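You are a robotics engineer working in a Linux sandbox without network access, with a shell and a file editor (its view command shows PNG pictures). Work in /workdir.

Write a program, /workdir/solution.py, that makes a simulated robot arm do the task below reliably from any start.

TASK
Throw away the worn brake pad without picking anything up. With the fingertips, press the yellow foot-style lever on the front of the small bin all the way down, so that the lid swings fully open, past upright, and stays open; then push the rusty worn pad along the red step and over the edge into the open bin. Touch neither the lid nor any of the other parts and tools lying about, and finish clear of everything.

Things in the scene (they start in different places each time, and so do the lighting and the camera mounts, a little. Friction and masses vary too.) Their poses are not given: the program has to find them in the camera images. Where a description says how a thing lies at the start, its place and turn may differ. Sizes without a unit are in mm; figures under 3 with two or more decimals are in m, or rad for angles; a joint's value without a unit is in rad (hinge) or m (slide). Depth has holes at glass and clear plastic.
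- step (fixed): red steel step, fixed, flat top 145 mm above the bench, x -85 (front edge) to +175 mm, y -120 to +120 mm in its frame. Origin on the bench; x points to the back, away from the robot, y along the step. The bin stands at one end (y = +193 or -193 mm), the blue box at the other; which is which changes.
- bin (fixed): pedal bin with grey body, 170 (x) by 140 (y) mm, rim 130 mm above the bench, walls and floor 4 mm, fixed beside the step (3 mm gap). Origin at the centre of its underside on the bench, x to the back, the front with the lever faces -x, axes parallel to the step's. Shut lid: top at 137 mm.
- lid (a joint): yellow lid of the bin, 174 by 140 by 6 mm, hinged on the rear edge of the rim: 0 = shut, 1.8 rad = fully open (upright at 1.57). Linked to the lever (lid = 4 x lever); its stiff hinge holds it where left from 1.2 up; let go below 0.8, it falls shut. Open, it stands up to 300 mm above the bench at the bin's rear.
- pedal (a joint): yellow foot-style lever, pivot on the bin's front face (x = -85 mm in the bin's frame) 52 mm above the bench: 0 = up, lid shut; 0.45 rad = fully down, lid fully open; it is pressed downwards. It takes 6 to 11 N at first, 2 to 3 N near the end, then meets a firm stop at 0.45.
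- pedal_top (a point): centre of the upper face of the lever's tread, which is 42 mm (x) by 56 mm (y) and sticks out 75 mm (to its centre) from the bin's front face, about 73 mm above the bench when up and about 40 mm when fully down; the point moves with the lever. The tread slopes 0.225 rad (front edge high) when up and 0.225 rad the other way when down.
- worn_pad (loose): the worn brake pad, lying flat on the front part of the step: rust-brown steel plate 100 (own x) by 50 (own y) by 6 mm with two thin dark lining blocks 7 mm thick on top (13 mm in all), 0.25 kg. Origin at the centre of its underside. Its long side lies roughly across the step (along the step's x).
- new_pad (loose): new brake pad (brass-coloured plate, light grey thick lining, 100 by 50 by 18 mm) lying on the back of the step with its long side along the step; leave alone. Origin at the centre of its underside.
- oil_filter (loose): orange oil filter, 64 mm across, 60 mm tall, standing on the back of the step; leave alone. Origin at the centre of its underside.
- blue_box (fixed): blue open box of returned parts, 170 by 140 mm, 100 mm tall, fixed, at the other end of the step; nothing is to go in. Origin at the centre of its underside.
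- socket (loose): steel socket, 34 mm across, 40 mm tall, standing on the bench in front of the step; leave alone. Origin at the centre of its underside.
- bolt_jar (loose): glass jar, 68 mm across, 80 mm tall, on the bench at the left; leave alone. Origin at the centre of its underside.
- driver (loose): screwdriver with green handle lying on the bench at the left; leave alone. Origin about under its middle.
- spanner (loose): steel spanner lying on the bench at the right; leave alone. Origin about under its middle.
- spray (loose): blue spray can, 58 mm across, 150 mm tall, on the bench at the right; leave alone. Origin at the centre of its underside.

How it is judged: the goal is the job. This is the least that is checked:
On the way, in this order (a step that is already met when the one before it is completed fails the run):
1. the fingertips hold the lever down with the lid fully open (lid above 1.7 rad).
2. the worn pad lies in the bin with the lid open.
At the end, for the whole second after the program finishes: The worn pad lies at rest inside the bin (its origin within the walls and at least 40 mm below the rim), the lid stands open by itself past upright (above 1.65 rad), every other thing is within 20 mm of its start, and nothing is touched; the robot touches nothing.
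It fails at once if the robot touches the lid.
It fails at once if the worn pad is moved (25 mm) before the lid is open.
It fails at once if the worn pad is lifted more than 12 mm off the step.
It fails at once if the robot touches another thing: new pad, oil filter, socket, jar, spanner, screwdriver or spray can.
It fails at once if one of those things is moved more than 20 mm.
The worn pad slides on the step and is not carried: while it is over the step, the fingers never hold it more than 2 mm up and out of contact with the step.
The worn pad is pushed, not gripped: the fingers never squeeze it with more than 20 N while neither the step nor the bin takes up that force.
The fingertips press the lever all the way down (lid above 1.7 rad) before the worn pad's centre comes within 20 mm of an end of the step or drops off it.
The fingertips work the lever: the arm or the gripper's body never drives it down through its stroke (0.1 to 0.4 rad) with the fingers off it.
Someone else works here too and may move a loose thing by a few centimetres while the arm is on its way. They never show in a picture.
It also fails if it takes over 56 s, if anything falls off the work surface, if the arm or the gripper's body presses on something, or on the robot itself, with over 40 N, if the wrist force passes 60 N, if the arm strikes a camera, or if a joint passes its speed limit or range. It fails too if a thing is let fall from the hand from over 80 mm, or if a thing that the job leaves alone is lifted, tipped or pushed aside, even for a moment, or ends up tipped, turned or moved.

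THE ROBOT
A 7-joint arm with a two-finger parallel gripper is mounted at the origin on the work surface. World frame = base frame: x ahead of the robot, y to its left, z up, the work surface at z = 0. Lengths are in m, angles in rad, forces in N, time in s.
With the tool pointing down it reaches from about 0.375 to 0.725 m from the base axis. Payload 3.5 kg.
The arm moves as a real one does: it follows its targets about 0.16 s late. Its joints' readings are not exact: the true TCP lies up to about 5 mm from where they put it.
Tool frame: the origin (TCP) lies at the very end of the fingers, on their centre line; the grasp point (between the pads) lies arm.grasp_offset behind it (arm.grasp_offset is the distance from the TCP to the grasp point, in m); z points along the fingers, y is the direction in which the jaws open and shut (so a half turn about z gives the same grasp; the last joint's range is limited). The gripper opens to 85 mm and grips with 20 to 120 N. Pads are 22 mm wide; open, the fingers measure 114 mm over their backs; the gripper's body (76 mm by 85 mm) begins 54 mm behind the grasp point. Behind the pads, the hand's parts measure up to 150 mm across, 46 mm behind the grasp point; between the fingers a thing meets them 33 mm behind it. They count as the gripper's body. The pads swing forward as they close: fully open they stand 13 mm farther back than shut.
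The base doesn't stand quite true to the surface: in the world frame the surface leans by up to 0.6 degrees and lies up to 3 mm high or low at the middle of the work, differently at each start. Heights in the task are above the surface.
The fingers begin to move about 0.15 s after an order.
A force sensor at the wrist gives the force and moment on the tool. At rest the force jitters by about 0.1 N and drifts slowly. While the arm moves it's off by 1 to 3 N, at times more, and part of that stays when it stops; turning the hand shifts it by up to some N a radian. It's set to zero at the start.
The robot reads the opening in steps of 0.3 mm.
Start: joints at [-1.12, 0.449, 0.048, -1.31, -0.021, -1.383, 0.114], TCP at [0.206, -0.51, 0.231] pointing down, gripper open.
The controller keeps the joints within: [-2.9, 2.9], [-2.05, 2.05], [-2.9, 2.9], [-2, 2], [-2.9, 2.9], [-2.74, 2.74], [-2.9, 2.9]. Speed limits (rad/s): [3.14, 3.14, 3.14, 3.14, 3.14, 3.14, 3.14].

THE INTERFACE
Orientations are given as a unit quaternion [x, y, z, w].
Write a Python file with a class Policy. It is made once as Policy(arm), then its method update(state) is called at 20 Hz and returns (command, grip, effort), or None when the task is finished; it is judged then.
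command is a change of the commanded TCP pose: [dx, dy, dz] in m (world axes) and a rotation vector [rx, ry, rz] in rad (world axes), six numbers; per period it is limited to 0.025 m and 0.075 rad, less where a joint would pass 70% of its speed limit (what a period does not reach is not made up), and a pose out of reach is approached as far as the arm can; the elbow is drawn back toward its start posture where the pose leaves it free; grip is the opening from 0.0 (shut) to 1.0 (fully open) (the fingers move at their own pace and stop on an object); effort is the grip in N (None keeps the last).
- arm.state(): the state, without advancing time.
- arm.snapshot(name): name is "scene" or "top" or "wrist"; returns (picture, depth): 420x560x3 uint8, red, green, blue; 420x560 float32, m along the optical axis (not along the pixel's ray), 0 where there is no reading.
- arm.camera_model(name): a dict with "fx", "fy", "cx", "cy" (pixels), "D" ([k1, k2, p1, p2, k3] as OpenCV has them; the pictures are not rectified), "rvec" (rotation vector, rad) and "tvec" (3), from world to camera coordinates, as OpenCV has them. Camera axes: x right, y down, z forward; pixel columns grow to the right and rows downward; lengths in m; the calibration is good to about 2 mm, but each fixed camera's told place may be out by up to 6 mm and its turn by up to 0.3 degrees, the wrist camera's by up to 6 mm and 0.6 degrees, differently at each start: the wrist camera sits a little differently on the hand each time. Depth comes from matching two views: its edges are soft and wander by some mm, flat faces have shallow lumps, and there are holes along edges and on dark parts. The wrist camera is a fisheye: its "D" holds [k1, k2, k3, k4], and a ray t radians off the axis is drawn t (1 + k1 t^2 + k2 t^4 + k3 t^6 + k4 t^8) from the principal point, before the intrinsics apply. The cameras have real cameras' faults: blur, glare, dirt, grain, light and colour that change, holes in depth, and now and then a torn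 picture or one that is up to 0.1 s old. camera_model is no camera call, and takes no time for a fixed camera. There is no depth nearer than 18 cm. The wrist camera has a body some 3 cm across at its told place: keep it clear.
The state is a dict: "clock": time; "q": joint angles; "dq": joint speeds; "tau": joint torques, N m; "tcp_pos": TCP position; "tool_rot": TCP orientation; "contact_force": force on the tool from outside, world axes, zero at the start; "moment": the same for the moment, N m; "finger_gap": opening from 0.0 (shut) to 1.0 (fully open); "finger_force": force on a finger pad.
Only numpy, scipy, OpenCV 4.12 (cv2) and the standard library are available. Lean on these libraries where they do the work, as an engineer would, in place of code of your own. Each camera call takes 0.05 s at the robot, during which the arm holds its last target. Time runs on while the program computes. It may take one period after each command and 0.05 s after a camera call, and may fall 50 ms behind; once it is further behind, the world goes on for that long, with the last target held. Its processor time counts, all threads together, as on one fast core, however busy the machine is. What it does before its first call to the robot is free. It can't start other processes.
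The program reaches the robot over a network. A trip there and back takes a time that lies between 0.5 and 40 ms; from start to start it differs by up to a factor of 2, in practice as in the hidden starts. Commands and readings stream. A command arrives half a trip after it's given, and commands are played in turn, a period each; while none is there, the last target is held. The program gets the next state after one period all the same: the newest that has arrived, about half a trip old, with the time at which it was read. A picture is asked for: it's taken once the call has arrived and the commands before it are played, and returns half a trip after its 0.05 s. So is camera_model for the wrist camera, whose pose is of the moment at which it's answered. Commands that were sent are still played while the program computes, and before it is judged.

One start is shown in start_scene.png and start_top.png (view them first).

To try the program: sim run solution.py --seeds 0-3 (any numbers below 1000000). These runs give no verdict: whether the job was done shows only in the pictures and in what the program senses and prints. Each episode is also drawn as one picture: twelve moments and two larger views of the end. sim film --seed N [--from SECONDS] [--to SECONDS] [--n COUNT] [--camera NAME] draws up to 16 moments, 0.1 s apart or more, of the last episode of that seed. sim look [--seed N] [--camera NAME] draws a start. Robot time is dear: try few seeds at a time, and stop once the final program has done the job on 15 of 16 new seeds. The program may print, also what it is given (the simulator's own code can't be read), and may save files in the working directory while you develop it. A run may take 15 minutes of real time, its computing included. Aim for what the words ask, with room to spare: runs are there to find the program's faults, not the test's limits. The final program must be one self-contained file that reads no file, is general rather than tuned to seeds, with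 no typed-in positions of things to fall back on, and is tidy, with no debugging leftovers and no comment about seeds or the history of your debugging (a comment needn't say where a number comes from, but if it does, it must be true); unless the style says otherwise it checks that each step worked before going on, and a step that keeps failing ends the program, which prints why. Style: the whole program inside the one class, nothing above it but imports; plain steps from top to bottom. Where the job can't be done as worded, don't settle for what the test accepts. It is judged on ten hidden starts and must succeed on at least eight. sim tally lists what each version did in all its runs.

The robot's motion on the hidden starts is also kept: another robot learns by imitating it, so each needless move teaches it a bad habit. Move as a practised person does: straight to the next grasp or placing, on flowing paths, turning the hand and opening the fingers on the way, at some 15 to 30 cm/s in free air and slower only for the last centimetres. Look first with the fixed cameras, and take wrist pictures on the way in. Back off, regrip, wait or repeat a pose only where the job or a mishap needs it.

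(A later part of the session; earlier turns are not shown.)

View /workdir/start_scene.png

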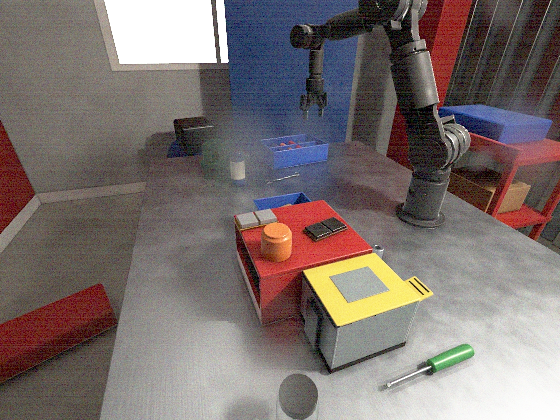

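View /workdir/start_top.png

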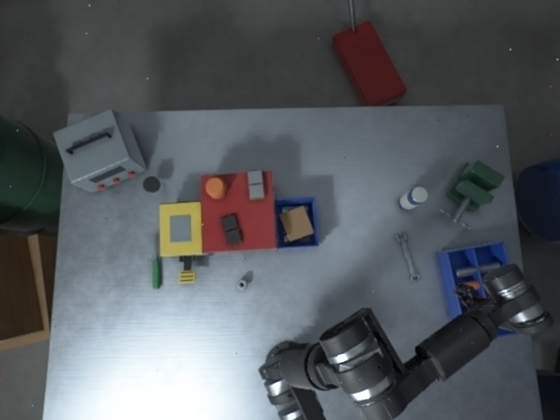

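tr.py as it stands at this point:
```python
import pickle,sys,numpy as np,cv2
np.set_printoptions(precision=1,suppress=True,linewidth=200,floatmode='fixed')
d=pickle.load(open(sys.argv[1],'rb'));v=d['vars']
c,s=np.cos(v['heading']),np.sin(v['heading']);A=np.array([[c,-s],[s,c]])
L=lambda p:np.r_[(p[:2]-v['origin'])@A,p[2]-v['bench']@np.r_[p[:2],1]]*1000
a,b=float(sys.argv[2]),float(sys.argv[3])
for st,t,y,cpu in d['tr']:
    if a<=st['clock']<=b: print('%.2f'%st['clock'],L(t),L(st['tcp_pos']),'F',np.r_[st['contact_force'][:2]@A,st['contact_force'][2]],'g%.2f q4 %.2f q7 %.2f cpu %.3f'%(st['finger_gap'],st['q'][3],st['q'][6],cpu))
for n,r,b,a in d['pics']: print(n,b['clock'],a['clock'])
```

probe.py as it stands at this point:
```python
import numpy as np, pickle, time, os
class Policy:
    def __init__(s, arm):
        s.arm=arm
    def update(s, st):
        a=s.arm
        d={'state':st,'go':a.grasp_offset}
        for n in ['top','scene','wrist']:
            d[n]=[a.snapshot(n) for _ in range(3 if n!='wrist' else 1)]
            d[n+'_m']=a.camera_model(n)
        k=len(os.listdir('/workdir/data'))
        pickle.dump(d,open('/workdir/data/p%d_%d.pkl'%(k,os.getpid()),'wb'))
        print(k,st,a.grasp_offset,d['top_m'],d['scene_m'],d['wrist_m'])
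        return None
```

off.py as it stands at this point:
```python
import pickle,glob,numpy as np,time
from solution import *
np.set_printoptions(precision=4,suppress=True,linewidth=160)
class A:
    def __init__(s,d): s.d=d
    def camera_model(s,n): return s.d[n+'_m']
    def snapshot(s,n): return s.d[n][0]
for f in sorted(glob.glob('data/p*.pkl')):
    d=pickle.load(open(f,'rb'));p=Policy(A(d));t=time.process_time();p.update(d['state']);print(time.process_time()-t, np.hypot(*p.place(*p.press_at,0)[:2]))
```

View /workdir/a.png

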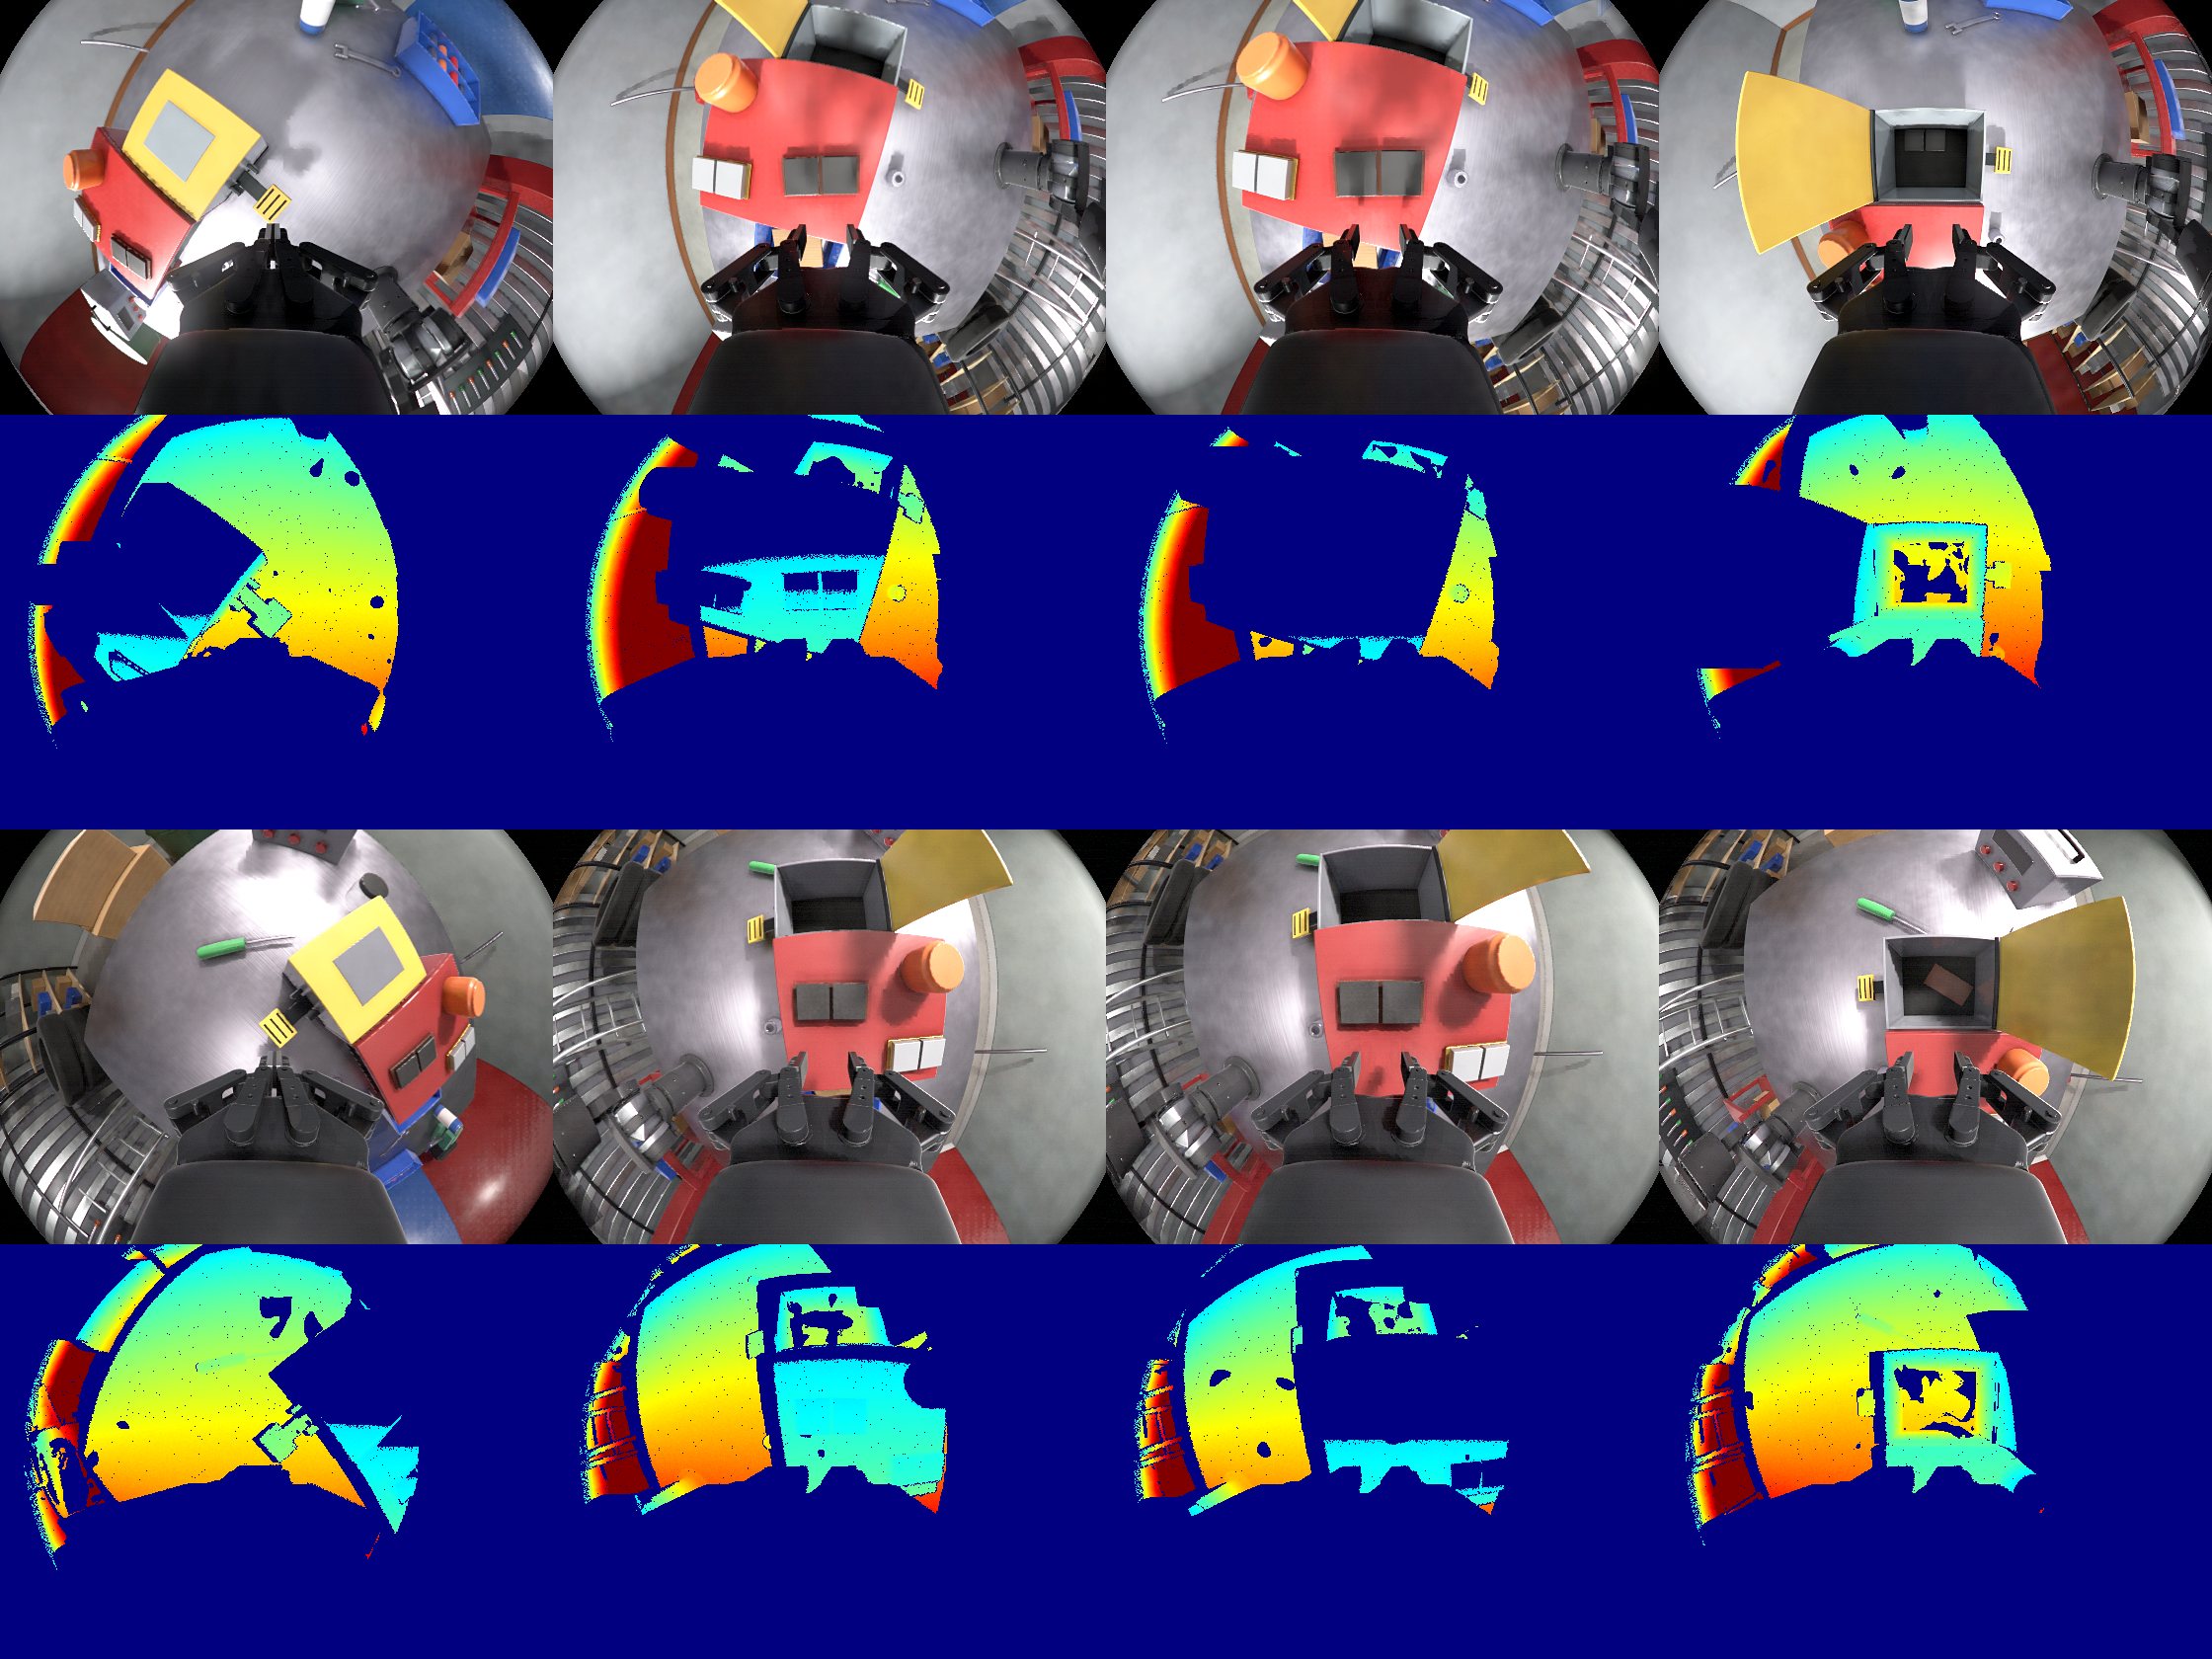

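```bash
cd /workdir; python3 tr.py data/r181907.pkl 12.9 13.9; sim film --seed 5 --from 12.9 --to 14.0 --n 12 --camera wrist; sim film --seed 4 --from 10.2 --to 11.3 --n 12 --camera wrist
cat > probe.py <<'E'
import numpy as np, pickle
class Policy:
    def __init__(s, arm): s.arm=arm
    def update(s, st):
        a=s.arm; d={'state':st,'top':[a.snapshot('top')],'top_m':a.camera_model('top'),'wrist_m':a.camera_model('wrist')}
        f='/workdir/data/pp%d.pkl'%int(abs(st['dq'][0])*1e9)
        pickle.dump(d,open(f,'wb')); print(f)
E
sim run probe.py --seeds 10-33 | grep -E "data/|seed" | paste - - | cut -c1-100; python3 off.py
```

```text
12.93 [ -5.1  62.0 149.1] [ -7.6  36.0 151.6] F [ 0.7 -3.7 -1.1] g0.50 q4 -1.56 q7 -1.01 cpu 0.000
12.98 [ -5.1  67.0 149.1] [ -7.6  41.1 151.6] F [-1.0 -3.0 -1.1] g0.50 q4 -1.56 q7 -1.00 cpu 0.000
13.03 [ -5.1  72.0 149.1] [ -7.6  46.1 151.6] F [-0.6 -3.1 -0.6] g0.50 q4 -1.55 q7 -0.99 cpu 0.000
13.08 [ -5.1  77.0 149.1] [ -7.6  51.2 151.6] F [ 0.6 -2.7 -0.4] g0.50 q4 -1.54 q7 -0.99 cpu 0.000
13.13 [ -5.0  82.0 149.1] [ -7.6  56.2 151.6] F [-0.0 -2.2 -1.2] g0.50 q4 -1.54 q7 -0.98 cpu 0.000
13.18 [ -5.0  87.0 149.1] [ -7.6  61.2 151.6] F [ 0.1 -3.3 -1.4] g0.50 q4 -1.53 q7 -0.98 cpu 0.000
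13.23 [ -5.0  92.0 149.1] [ -7.6  66.2 151.6] F [-0.3 -2.8 -1.3] g0.50 q4 -1.52 q7 -0.97 cpu 0.000
13.28 [ -5.0  97.0 149.1] [ -7.6  71.2 151.6] F [ 0.1 -2.5 -1.0] g0.50 q4 -1.51 q7 -0.97 cpu 0.000
13.33 [ -5.0 102.0 149.1] [ -7.6  76.2 151.6] F [ 0.3 -2.2 -0.3] g0.50 q4 -1.51 q7 -0.96 cpu 0.000
13.38 [ -5.0 106.7 149.1] [ -7.5  81.2 151.7] F [-0.3 -3.1  0.3] g0.50 q4 -1.50 q7 -0.95 cpu 0.000
13.43 [ -5.0 109.9 149.1] [ -7.5  86.1 151.7] F [ 0.9 -3.4  0.9] g0.50 q4 -1.49 q7 -0.95 cpu 0.000
13.48 [ -5.0 111.7 149.1] [ -7.4  91.0 151.8] F [ 0.1 -4.1  1.8] g0.50 q4 -1.48 q7 -0.94 cpu 0.000
13.53 [ -5.0 112.0 149.1] [ -7.3  95.9 151.8] F [-0.2 -4.1  5.0] g0.50 q4 -1.48 q7 -0.93 cpu 0.000
13.58 [ -5.0 112.0 151.1] [ -7.3 100.4 151.9] F [ 0.1 -3.6  3.3] g0.50 q4 -1.47 q7 -0.93 cpu 0.000
13.63 [ -5.0 112.0 154.6] [ -7.2 103.9 152.1] F [-0.1 -3.8  4.5] g0.50 q4 -1.46 q7 -0.92 cpu 0.000
13.68 [ -5.0 112.0 159.6] [ -7.2 106.4 152.4] F [-0.1 -4.1  6.5] g0.50 q4 -1.46 q7 -0.92 cpu 0.000
13.73 [ -5.0 112.0 166.1] [ -7.1 108.2 153.1] F [ 1.0 -3.4  4.7] g0.50 q4 -1.46 q7 -0.92 cpu 0.000
13.78 [ -5.0 112.0 174.1] [ -7.4 109.6 154.0] F [ 0.5 -2.3 -0.2] g0.50 q4 -1.45 q7 -0.92 cpu 0.000
13.83 [ -5.0 112.0 183.6] [ -8.2 110.7 155.7] F [ 0.5 -2.4 -0.4] g0.50 q4 -1.45 q7 -0.92 cpu 0.000
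13.88 [ -5.0 112.0 191.6] [ -9.1 111.7 158.7] F [-0.7 -0.9 -0.8] g0.50 q4 -1.44 q7 -0.92 cpu 0.000
top 0.5083 0.5917
top 0.6667 0.75
wrist 4.8 4.8833
wrist 10.0333 10.1167
wrist 10.55 10.6333
wrist 14.5333 14.6167
top 14.6167 14.7
picture: /workdir/pics/part_0_5.png
picture: /workdir/pics/part_1_4.png
seed 10: ran (1.43 s)	    /workdir/data/pp2299302.pkl
seed 11: ran (1.41 s)	    /workdir/data/pp3379124.pkl
seed 12: ran (1.41 s)	    /workdir/data/pp777231.pkl
seed 13: ran (1.48 s, 0.05 s of it while the program computed)	    /workdir/data/pp643575.pkl
seed 14: ran (1.41 s)	    /workdir/data/pp1456405.pkl
seed 15: ran (1.43 s)	    /workdir/data/pp1208141.pkl
seed 16: ran (1.43 s)	    /workdir/data/pp803095.pkl
seed 17: ran (1.42 s)	    /workdir/data/pp1641922.pkl
seed 18: ran (1.48 s, 0.06 s of it while the program computed)	    /workdir/data/pp4988938.pkl
seed 19: ran (1.46 s, 0.05 s of it while the program computed)	    /workdir/data/pp7462985.pkl
seed 20: ran (1.43 s)	    /workdir/data/pp3340329.pkl
seed 21: ran (1.41 s)	    /workdir/data/pp993580.pkl
seed 22: ran (1.49 s, 0.06 s of it while the program computed)	    /workdir/data/pp3123370.pkl
seed 23: ran (1.43 s)	    /workdir/data/pp2084279.pkl
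seed 24: ran (1.43 s)	    /workdir/data/pp4986664.pkl
seed 25: ran (1.42 s)	    /workdir/data/pp2319419.pkl
seed 26: ran (1.42 s)	    /workdir/data/pp207011.pkl
seed 27: ran (1.42 s)	    /workdir/data/pp1710641.pkl
seed 28: ran (1.41 s)	    /workdir/data/pp1920337.pkl
seed 29: ran (1.42 s)	    /workdir/data/pp1027786.pkl
seed 30: ran (1.43 s)	    /workdir/data/pp1850947.pkl
seed 31: ran (1.52 s, 0.11 s of it while the program computed)	    /workdir/data/pp1144523.pkl
seed 32: ran (1.41 s)	    /workdir/data/pp1965740.pkl
seed 33: ran (1.42 s)	    /workdir/data/pp1241779.pkl
survey [ 0.5508 -0.0078] 0.03357831044226515 -1.0 [0.2419 0.2529] [0.1374 0.1744] [0.0409 0.0482] [ 0.003   0.0039 -0.0008 -0.0011 -0.0022 -0.0028]
  pad size [0.0488 0.0907]
pad [-0.0214  0.0141 -0.1249]
0.18595196699999983 0.443318370780376
survey [ 0.492  -0.1365] -0.11766703789091333 -1.0 [0.2417 0.256 ] [0.1347 0.1724] [0.0484 0.0503] [ 0.0025  0.0023  0.0007 -0.0007 -0.0032 -0.0016]
  pad size [0.0495 0.0911]
pad [-0.0186 -0.0049  0.2556]
0.13696654900000005 0.4343571914647507
survey [ 0.5145 -0.0382] 0.16054556263110317 -1.0 [0.2353 0.2494] [0.1416 0.1716] [0.041  0.0518] [ 0.0017  0.0037 -0.0009 -0.0019 -0.0007 -0.0019]
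  pad size [0.0458 0.0961]
pad [-0.0133 -0.0111 -0.1937]
0.14826406199999997 0.45970463234184555
survey [ 0.5664 -0.1101] -0.13824638714968207 -1.0 [0.2391 0.2551] [0.1399 0.1724] [0.0438 0.0539] [ 0.0023  0.0023  0.0006 -0.0011 -0.0029 -0.0012]
  pad size [0.0512 0.0943]
pad [-0.0306  0.0123  0.131 ]
0.16780421299999992 0.46823525239547453
survey [0.6172 0.1142] -0.12195645994300298 -1.0 [0.2388 0.2562] [0.1385 0.1777] [0.0518 0.0518] [ 0.0022  0.0013  0.0012  0.0003 -0.0034 -0.0016]
  pad size [0.0491 0.0909]
pad [-0.0152  0.0282  0.2959]
0.17814385099999996 0.4337324571427
survey [0.491  0.1368] -0.0733557846242317 1.0 [0.2347 0.2492] [0.1362 0.158 ] [0.0403 0.0471] [ 0.0006 -0.0027  0.0042  0.0022 -0.0048  0.0005]
  pad size [0.0523 0.0968]
pad [-0.0078  0.0244 -0.0676]
0.1697517799999999 0.4822122261627473
survey [ 0.5758 -0.0058] -0.051519183340592245 -1.0 [0.2419 0.2547] [0.1333 0.1747] [0.0538 0.0541] [ 0.0024  0.0031  0.0021 -0.0015 -0.0045 -0.0016]
  pad size [0.0467 0.0897]
pad [-0.0155  0.0081  0.1904]
0.2212834469999998 0.44376978569602704
survey [ 0.5533 -0.0825] 0.009904921385588742 -1.0 [0.239  0.2561] [0.1351 0.1719] [0.048  0.0521] [ 0.0019  0.0023  0.0017 -0.0006 -0.0036 -0.0017]
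  pad size [0.0498 0.0913]
pad [-0.0265 -0.0057 -0.1836]
0.16783055000000013 0.4786383101995082
survey [ 0.5305 -0.0181] -0.15775699192433162 1.0 [0.2412 0.2562] [0.1361 0.1716] [0.0446 0.052 ] [ 0.0006 -0.0026  0.0021  0.0017 -0.0026  0.0009]
  pad size [0.0461 0.0897]
pad [-0.0097 -0.0288 -0.0264]
0.14572669500000002 0.4446193693661572
survey [ 0.5667 -0.0621] -0.06219671317680024 -1.0 [0.2403 0.2549] [0.1359 0.1716] [0.047  0.0536] [ 0.0023  0.0031  0.0014 -0.0017 -0.0037 -0.0014]
  pad size [0.0453 0.0888]
pad [-0.0247 -0.0297  0.1553]
0.1769731649999997 0.4602922312041086
survey [0.5232 0.0824] 0.10222508452768579 1.0 [0.2406 0.2514] [0.1375 0.1712] [0.0405 0.0511] [ 0.0016 -0.0017  0.0011  0.0008 -0.0028  0.0009]
  pad size [0.053  0.0962]
pad [-0.0149 -0.0062 -0.164 ]
0.22318855699999984 0.4260031106837727
survey [ 0.6064 -0.1499] -0.0547856092453877 1.0 [0.2372 0.2597] [0.1365 0.1721] [0.048  0.0512] [ 0.0008 -0.0026  0.0013  0.002  -0.0021  0.0005]
  pad size [0.0458 0.0933]
pad [-0.0121  0.0202  0.0556]
0.1856714949999998 0.4552279708035498
survey [ 0.557  -0.0369] -0.05110136455297555 -1.0 [0.2453 0.2577] [0.1327 0.1722] [0.0479 0.0517] [ 0.0023  0.0025  0.001  -0.0008 -0.0033 -0.0017]
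  pad size [0.0464 0.0882]
pad [-0.0148 -0.0113  0.1423]
0.1782813510000003 0.44175041642629576
survey [ 0.5525 -0.0295] 0.023941443790900158 1.0 [0.2421 0.254 ] [0.1356 0.1721] [0.0437 0.0512] [ 0.0016 -0.0025  0.001   0.0015 -0.0025  0.001 ]
  pad size [0.0484 0.096 ]
pad [-0.0242 -0.0014  0.0724]
0.17763430199999997 0.4147823267920198
survey [0.6343 0.0609] -0.1205007687407691 -1.0 [0.2351 0.2557] [0.1351 0.1751] [0.048  0.0516] [ 0.0035  0.0031  0.0009 -0.0009 -0.0044 -0.0023]
  pad size [0.0457 0.0933]
pad [-0.0318  0.026  -0.1959]
0.23211112099999998 0.4608605964885103
survey [0.551  0.0933] -0.04969395500252258 1.0 [0.239  0.2572] [0.1344 0.1668] [0.0338 0.0514] [ 0.0017 -0.0037  0.001   0.0022 -0.0027  0.0014]
  pad size [0.0514 0.0947]
pad [-0.0167 -0.0044  0.0247]
0.19989739800000006 0.4932146272783625
survey [0.5742 0.0554] 0.0561173167175048 1.0 [0.2405 0.2521] [0.1243 0.1645] [0.0346 0.0413] [ 0.0021 -0.0037  0.0002  0.0026 -0.0023  0.0011]
  pad size [0.0501 0.0914]
pad [-0.0207 -0.0169  0.0202]
0.21778934800000016 0.46476654351157
survey [ 0.5668 -0.046 ] -0.10800649823473732 -1.0 [0.2416 0.2536] [0.1365 0.1735] [0.0451 0.0555] [ 0.0021  0.0026  0.0007 -0.0014 -0.0028 -0.0011]
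  pad size [0.0456 0.0907]
pad [-0.0218 -0.0125 -0.0033]
0.20112355599999976 0.44082594540146325
survey [ 0.566 -0.042] -0.1032483227426244 -1.0 [0.241  0.2575] [0.1352 0.1733] [0.0444 0.0518] [ 0.0026  0.0028  0.0006 -0.0012 -0.0031 -0.0016]
  pad size [0.0445 0.0901]
pad [-0.0171  0.0173 -0.2141]
0.17561426400000002 0.4393281157849478
survey [ 0.5522 -0.0995] -0.028369571535462584 -1.0 [0.2444 0.2535] [0.1339 0.1704] [0.0447 0.0527] [ 0.0032  0.004  -0.0005 -0.0015 -0.0027 -0.0025]
  pad size [0.0492 0.0903]
pad [-0.0145 -0.0222  0.0029]
0.2222467100000003 0.47810838713266857
survey [ 0.6104 -0.042 ] 0.03827623302813813 1.0 [0.243 0.255] [0.1331 0.1721] [0.0409 0.0474] [ 0.0033 -0.0038  0.0009  0.0014 -0.0042  0.0025]
  pad size [0.042  0.0859]
pad [-0.026  -0.0179 -0.0579]
0.8567539019999995 0.4613912467781125
survey [0.5416 0.0081] 0.001969477860808371 1.0 [0.2383 0.2522] [0.1348 0.1707] [0.044  0.0512] [ 0.0022 -0.0023  0.002   0.0003 -0.0043  0.002 ]
  pad size [0.0498 0.0954]
pad [-0.0325 -0.0245  0.1882]
0.18333438999999974 0.4264331889145081
survey [0.4869 0.1153] -0.14310673990373826 1.0 [0.2316 0.2513] [0.1232 0.1648] [0.0341 0.0454] [ 0.0009 -0.0008  0.0021 -0.0007 -0.003   0.0015]
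  pad size [0.0522 0.1014]
pad [-0.0271 -0.0229  0.1367]
0.18564829200000066 0.48175538615835367
survey [ 0.5409 -0.0997] 0.021567578588983925 -1.0 [0.2389 0.2556] [0.1354 0.1724] [0.0474 0.0518] [ 0.0021  0.0033  0.0013 -0.0016 -0.0034 -0.0017]
  pad size [0.0464 0.0958]
pad [-0.033   0.0196 -0.2684]
0.20240915000000026 0.4818711478762127
survey [ 0.5519 -0.0337] -0.14505065598961778 1.0 [0.2394 0.2532] [0.1361 0.1729] [0.0443 0.0514] [ 0.0012 -0.0033  0.0026  0.0016 -0.0037  0.0016]
  pad size [0.046  0.0897]
pad [-0.0132  0.0258  0.167 ]
0.8185679510000003 0.45417624310927857
survey [ 0.5916 -0.0079] -0.06634747139424094 -1.0 [0.2399 0.2524] [0.136  0.1747] [0.0476 0.0549] [ 0.0022  0.0029  0.0018 -0.0015 -0.0041 -0.0013]
  pad size [0.0523 0.0927]
pad [-0.0225  0.0176  0.0556]
0.6812888449999992 0.4555019483713652
survey [0.5835 0.0572] -0.1415821410210682 1.0 [0.2438 0.2574] [0.1339 0.1703] [0.0415 0.0491] [ 0.0012 -0.0024  0.0006  0.0009 -0.0019  0.0015]
  pad size [0.0474 0.0914]
pad [-0.0203  0.0115 -0.012 ]
0.4117830970000007 0.5232942346807045
survey [0.5949 0.1558] -0.08998038124109646 -1.0 [0.2394 0.2561] [0.1378 0.1715] [0.0477 0.0477] [ 0.0028  0.0019  0.0011  0.0004 -0.0039 -0.0023]
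  pad size [0.044  0.0941]
pad [-0.0274 -0.0057 -0.0104]
0.1358302180000006 0.41382924195209164
survey [ 0.5582 -0.0565] -0.03020334216215494 -1.0 [0.2423 0.2593] [0.1349 0.176 ] [0.0441 0.0517] [ 0.0018  0.0012  0.0017  0.0004 -0.0034 -0.0016]
  pad size [0.0449 0.0913]
pad [-0.0169  0.0285  0.1055]
0.14108107700000083 0.45806548782137096
survey [0.5153 0.0416] -0.12863798892052208 1.0 [0.2448 0.2532] [0.1335 0.1726] [0.0431 0.0536] [ 0.002  -0.0029  0.0007  0.0004 -0.0027  0.0024]
  pad size [0.045  0.0913]
pad [-0.0298  0.0206 -0.1562]
0.14263320999999962 0.45422108735651073
```

View /workdir/pics/part_1_4.png

```bash
cd /workdir; cat > kin.py <<'E'
import pickle,glob,numpy as np
np.set_printoptions(precision=3,suppress=True,linewidth=160)
for f in glob.glob('data/r*.pkl'):
    d=pickle.load(open(f,'rb'))
    S=[t[0] for t in d['tr']];q=np.array([s['q'] for s in S]);p=np.array([s['tcp_pos'] for s in S]);r=np.hypot(p[:,0],p[:,1])
    i=p[:,2].argmin();print(q[i],r[i],p[i])
    A=np.c_[r*r+p[:,2]**2,p[:,2],r,np.ones(len(r))];c=np.linalg.lstsq(A,np.cos(q[:,3]),rcond=None)[0];print(c,(A@c-np.cos(q[:,3])).std())
    for rr in (.38,.39,.40,.41,.42,.43): print(rr,np.arccos(c@[rr*rr+.04**2,.04,rr,1]))
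E
python3 kin.py
cat > mo.py <<'E'
import pickle,glob,numpy as np,cv2
o=[pickle.load(open(f,'rb'))['top'][0][0][130:330,110:430,::-1] for f in sorted(glob.glob('data/pp*.pkl'))]
cv2.imwrite('a.png',np.vstack([np.hstack(o[i:i+6]) for i in range(0,24,6)]))
E
python3 mo.py
```

View /workdir/a.png

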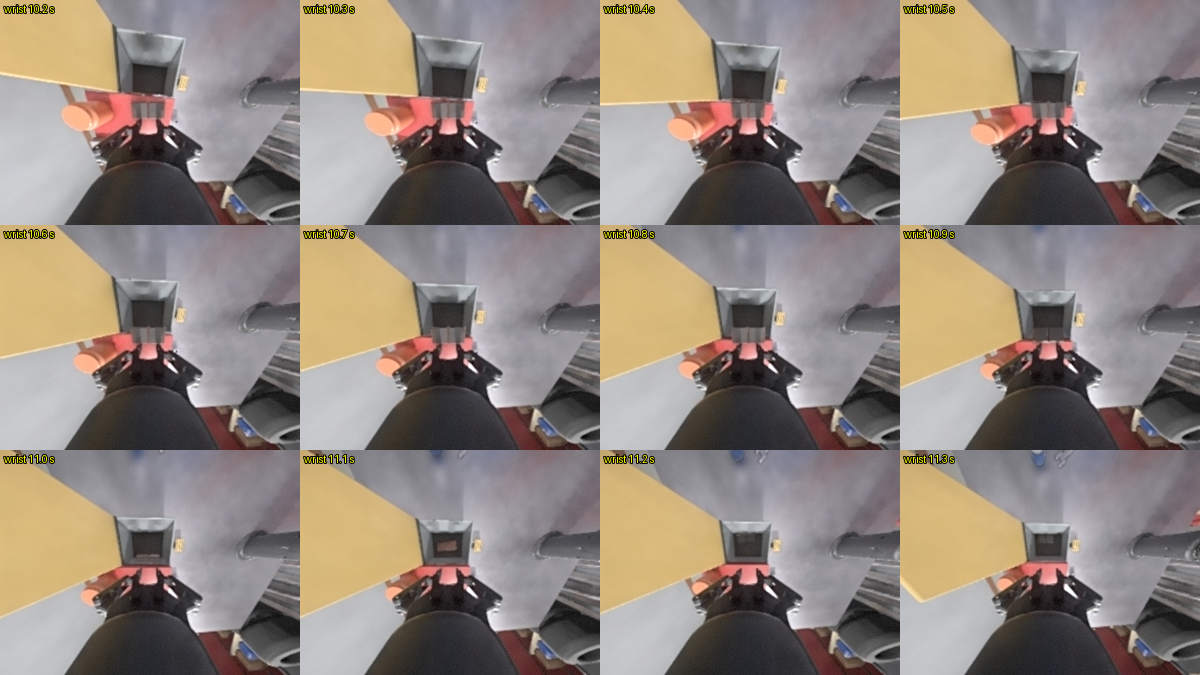

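```text
[-0.017  0.418  0.011 -1.939 -0.012 -0.787  0.989] 0.4336044679820998 [ 0.43  -0.059  0.045]
[ 1.606  0.805  1.738 -1.467] 0.011079073057975737
0.38 2.141061932610064
0.39 2.10610659322912
0.4 2.0714955986099155
0.41 2.0371688076151715
0.42 2.003071803831327
0.43 1.9691547776082536
[ 0.84   0.486  0.082 -1.827 -0.06  -0.827  0.159] 0.4788992560420977 [0.338 0.339 0.043]
[ 0.654  1.114  3.081 -1.949] 0.03150918572423525
0.38 2.2624523327403017
0.39 2.2167582569907234
0.4 2.1724291779666456
0.41 2.1292566766390024
0.42 2.0870689500976134
0.43 2.0457217296710613
```

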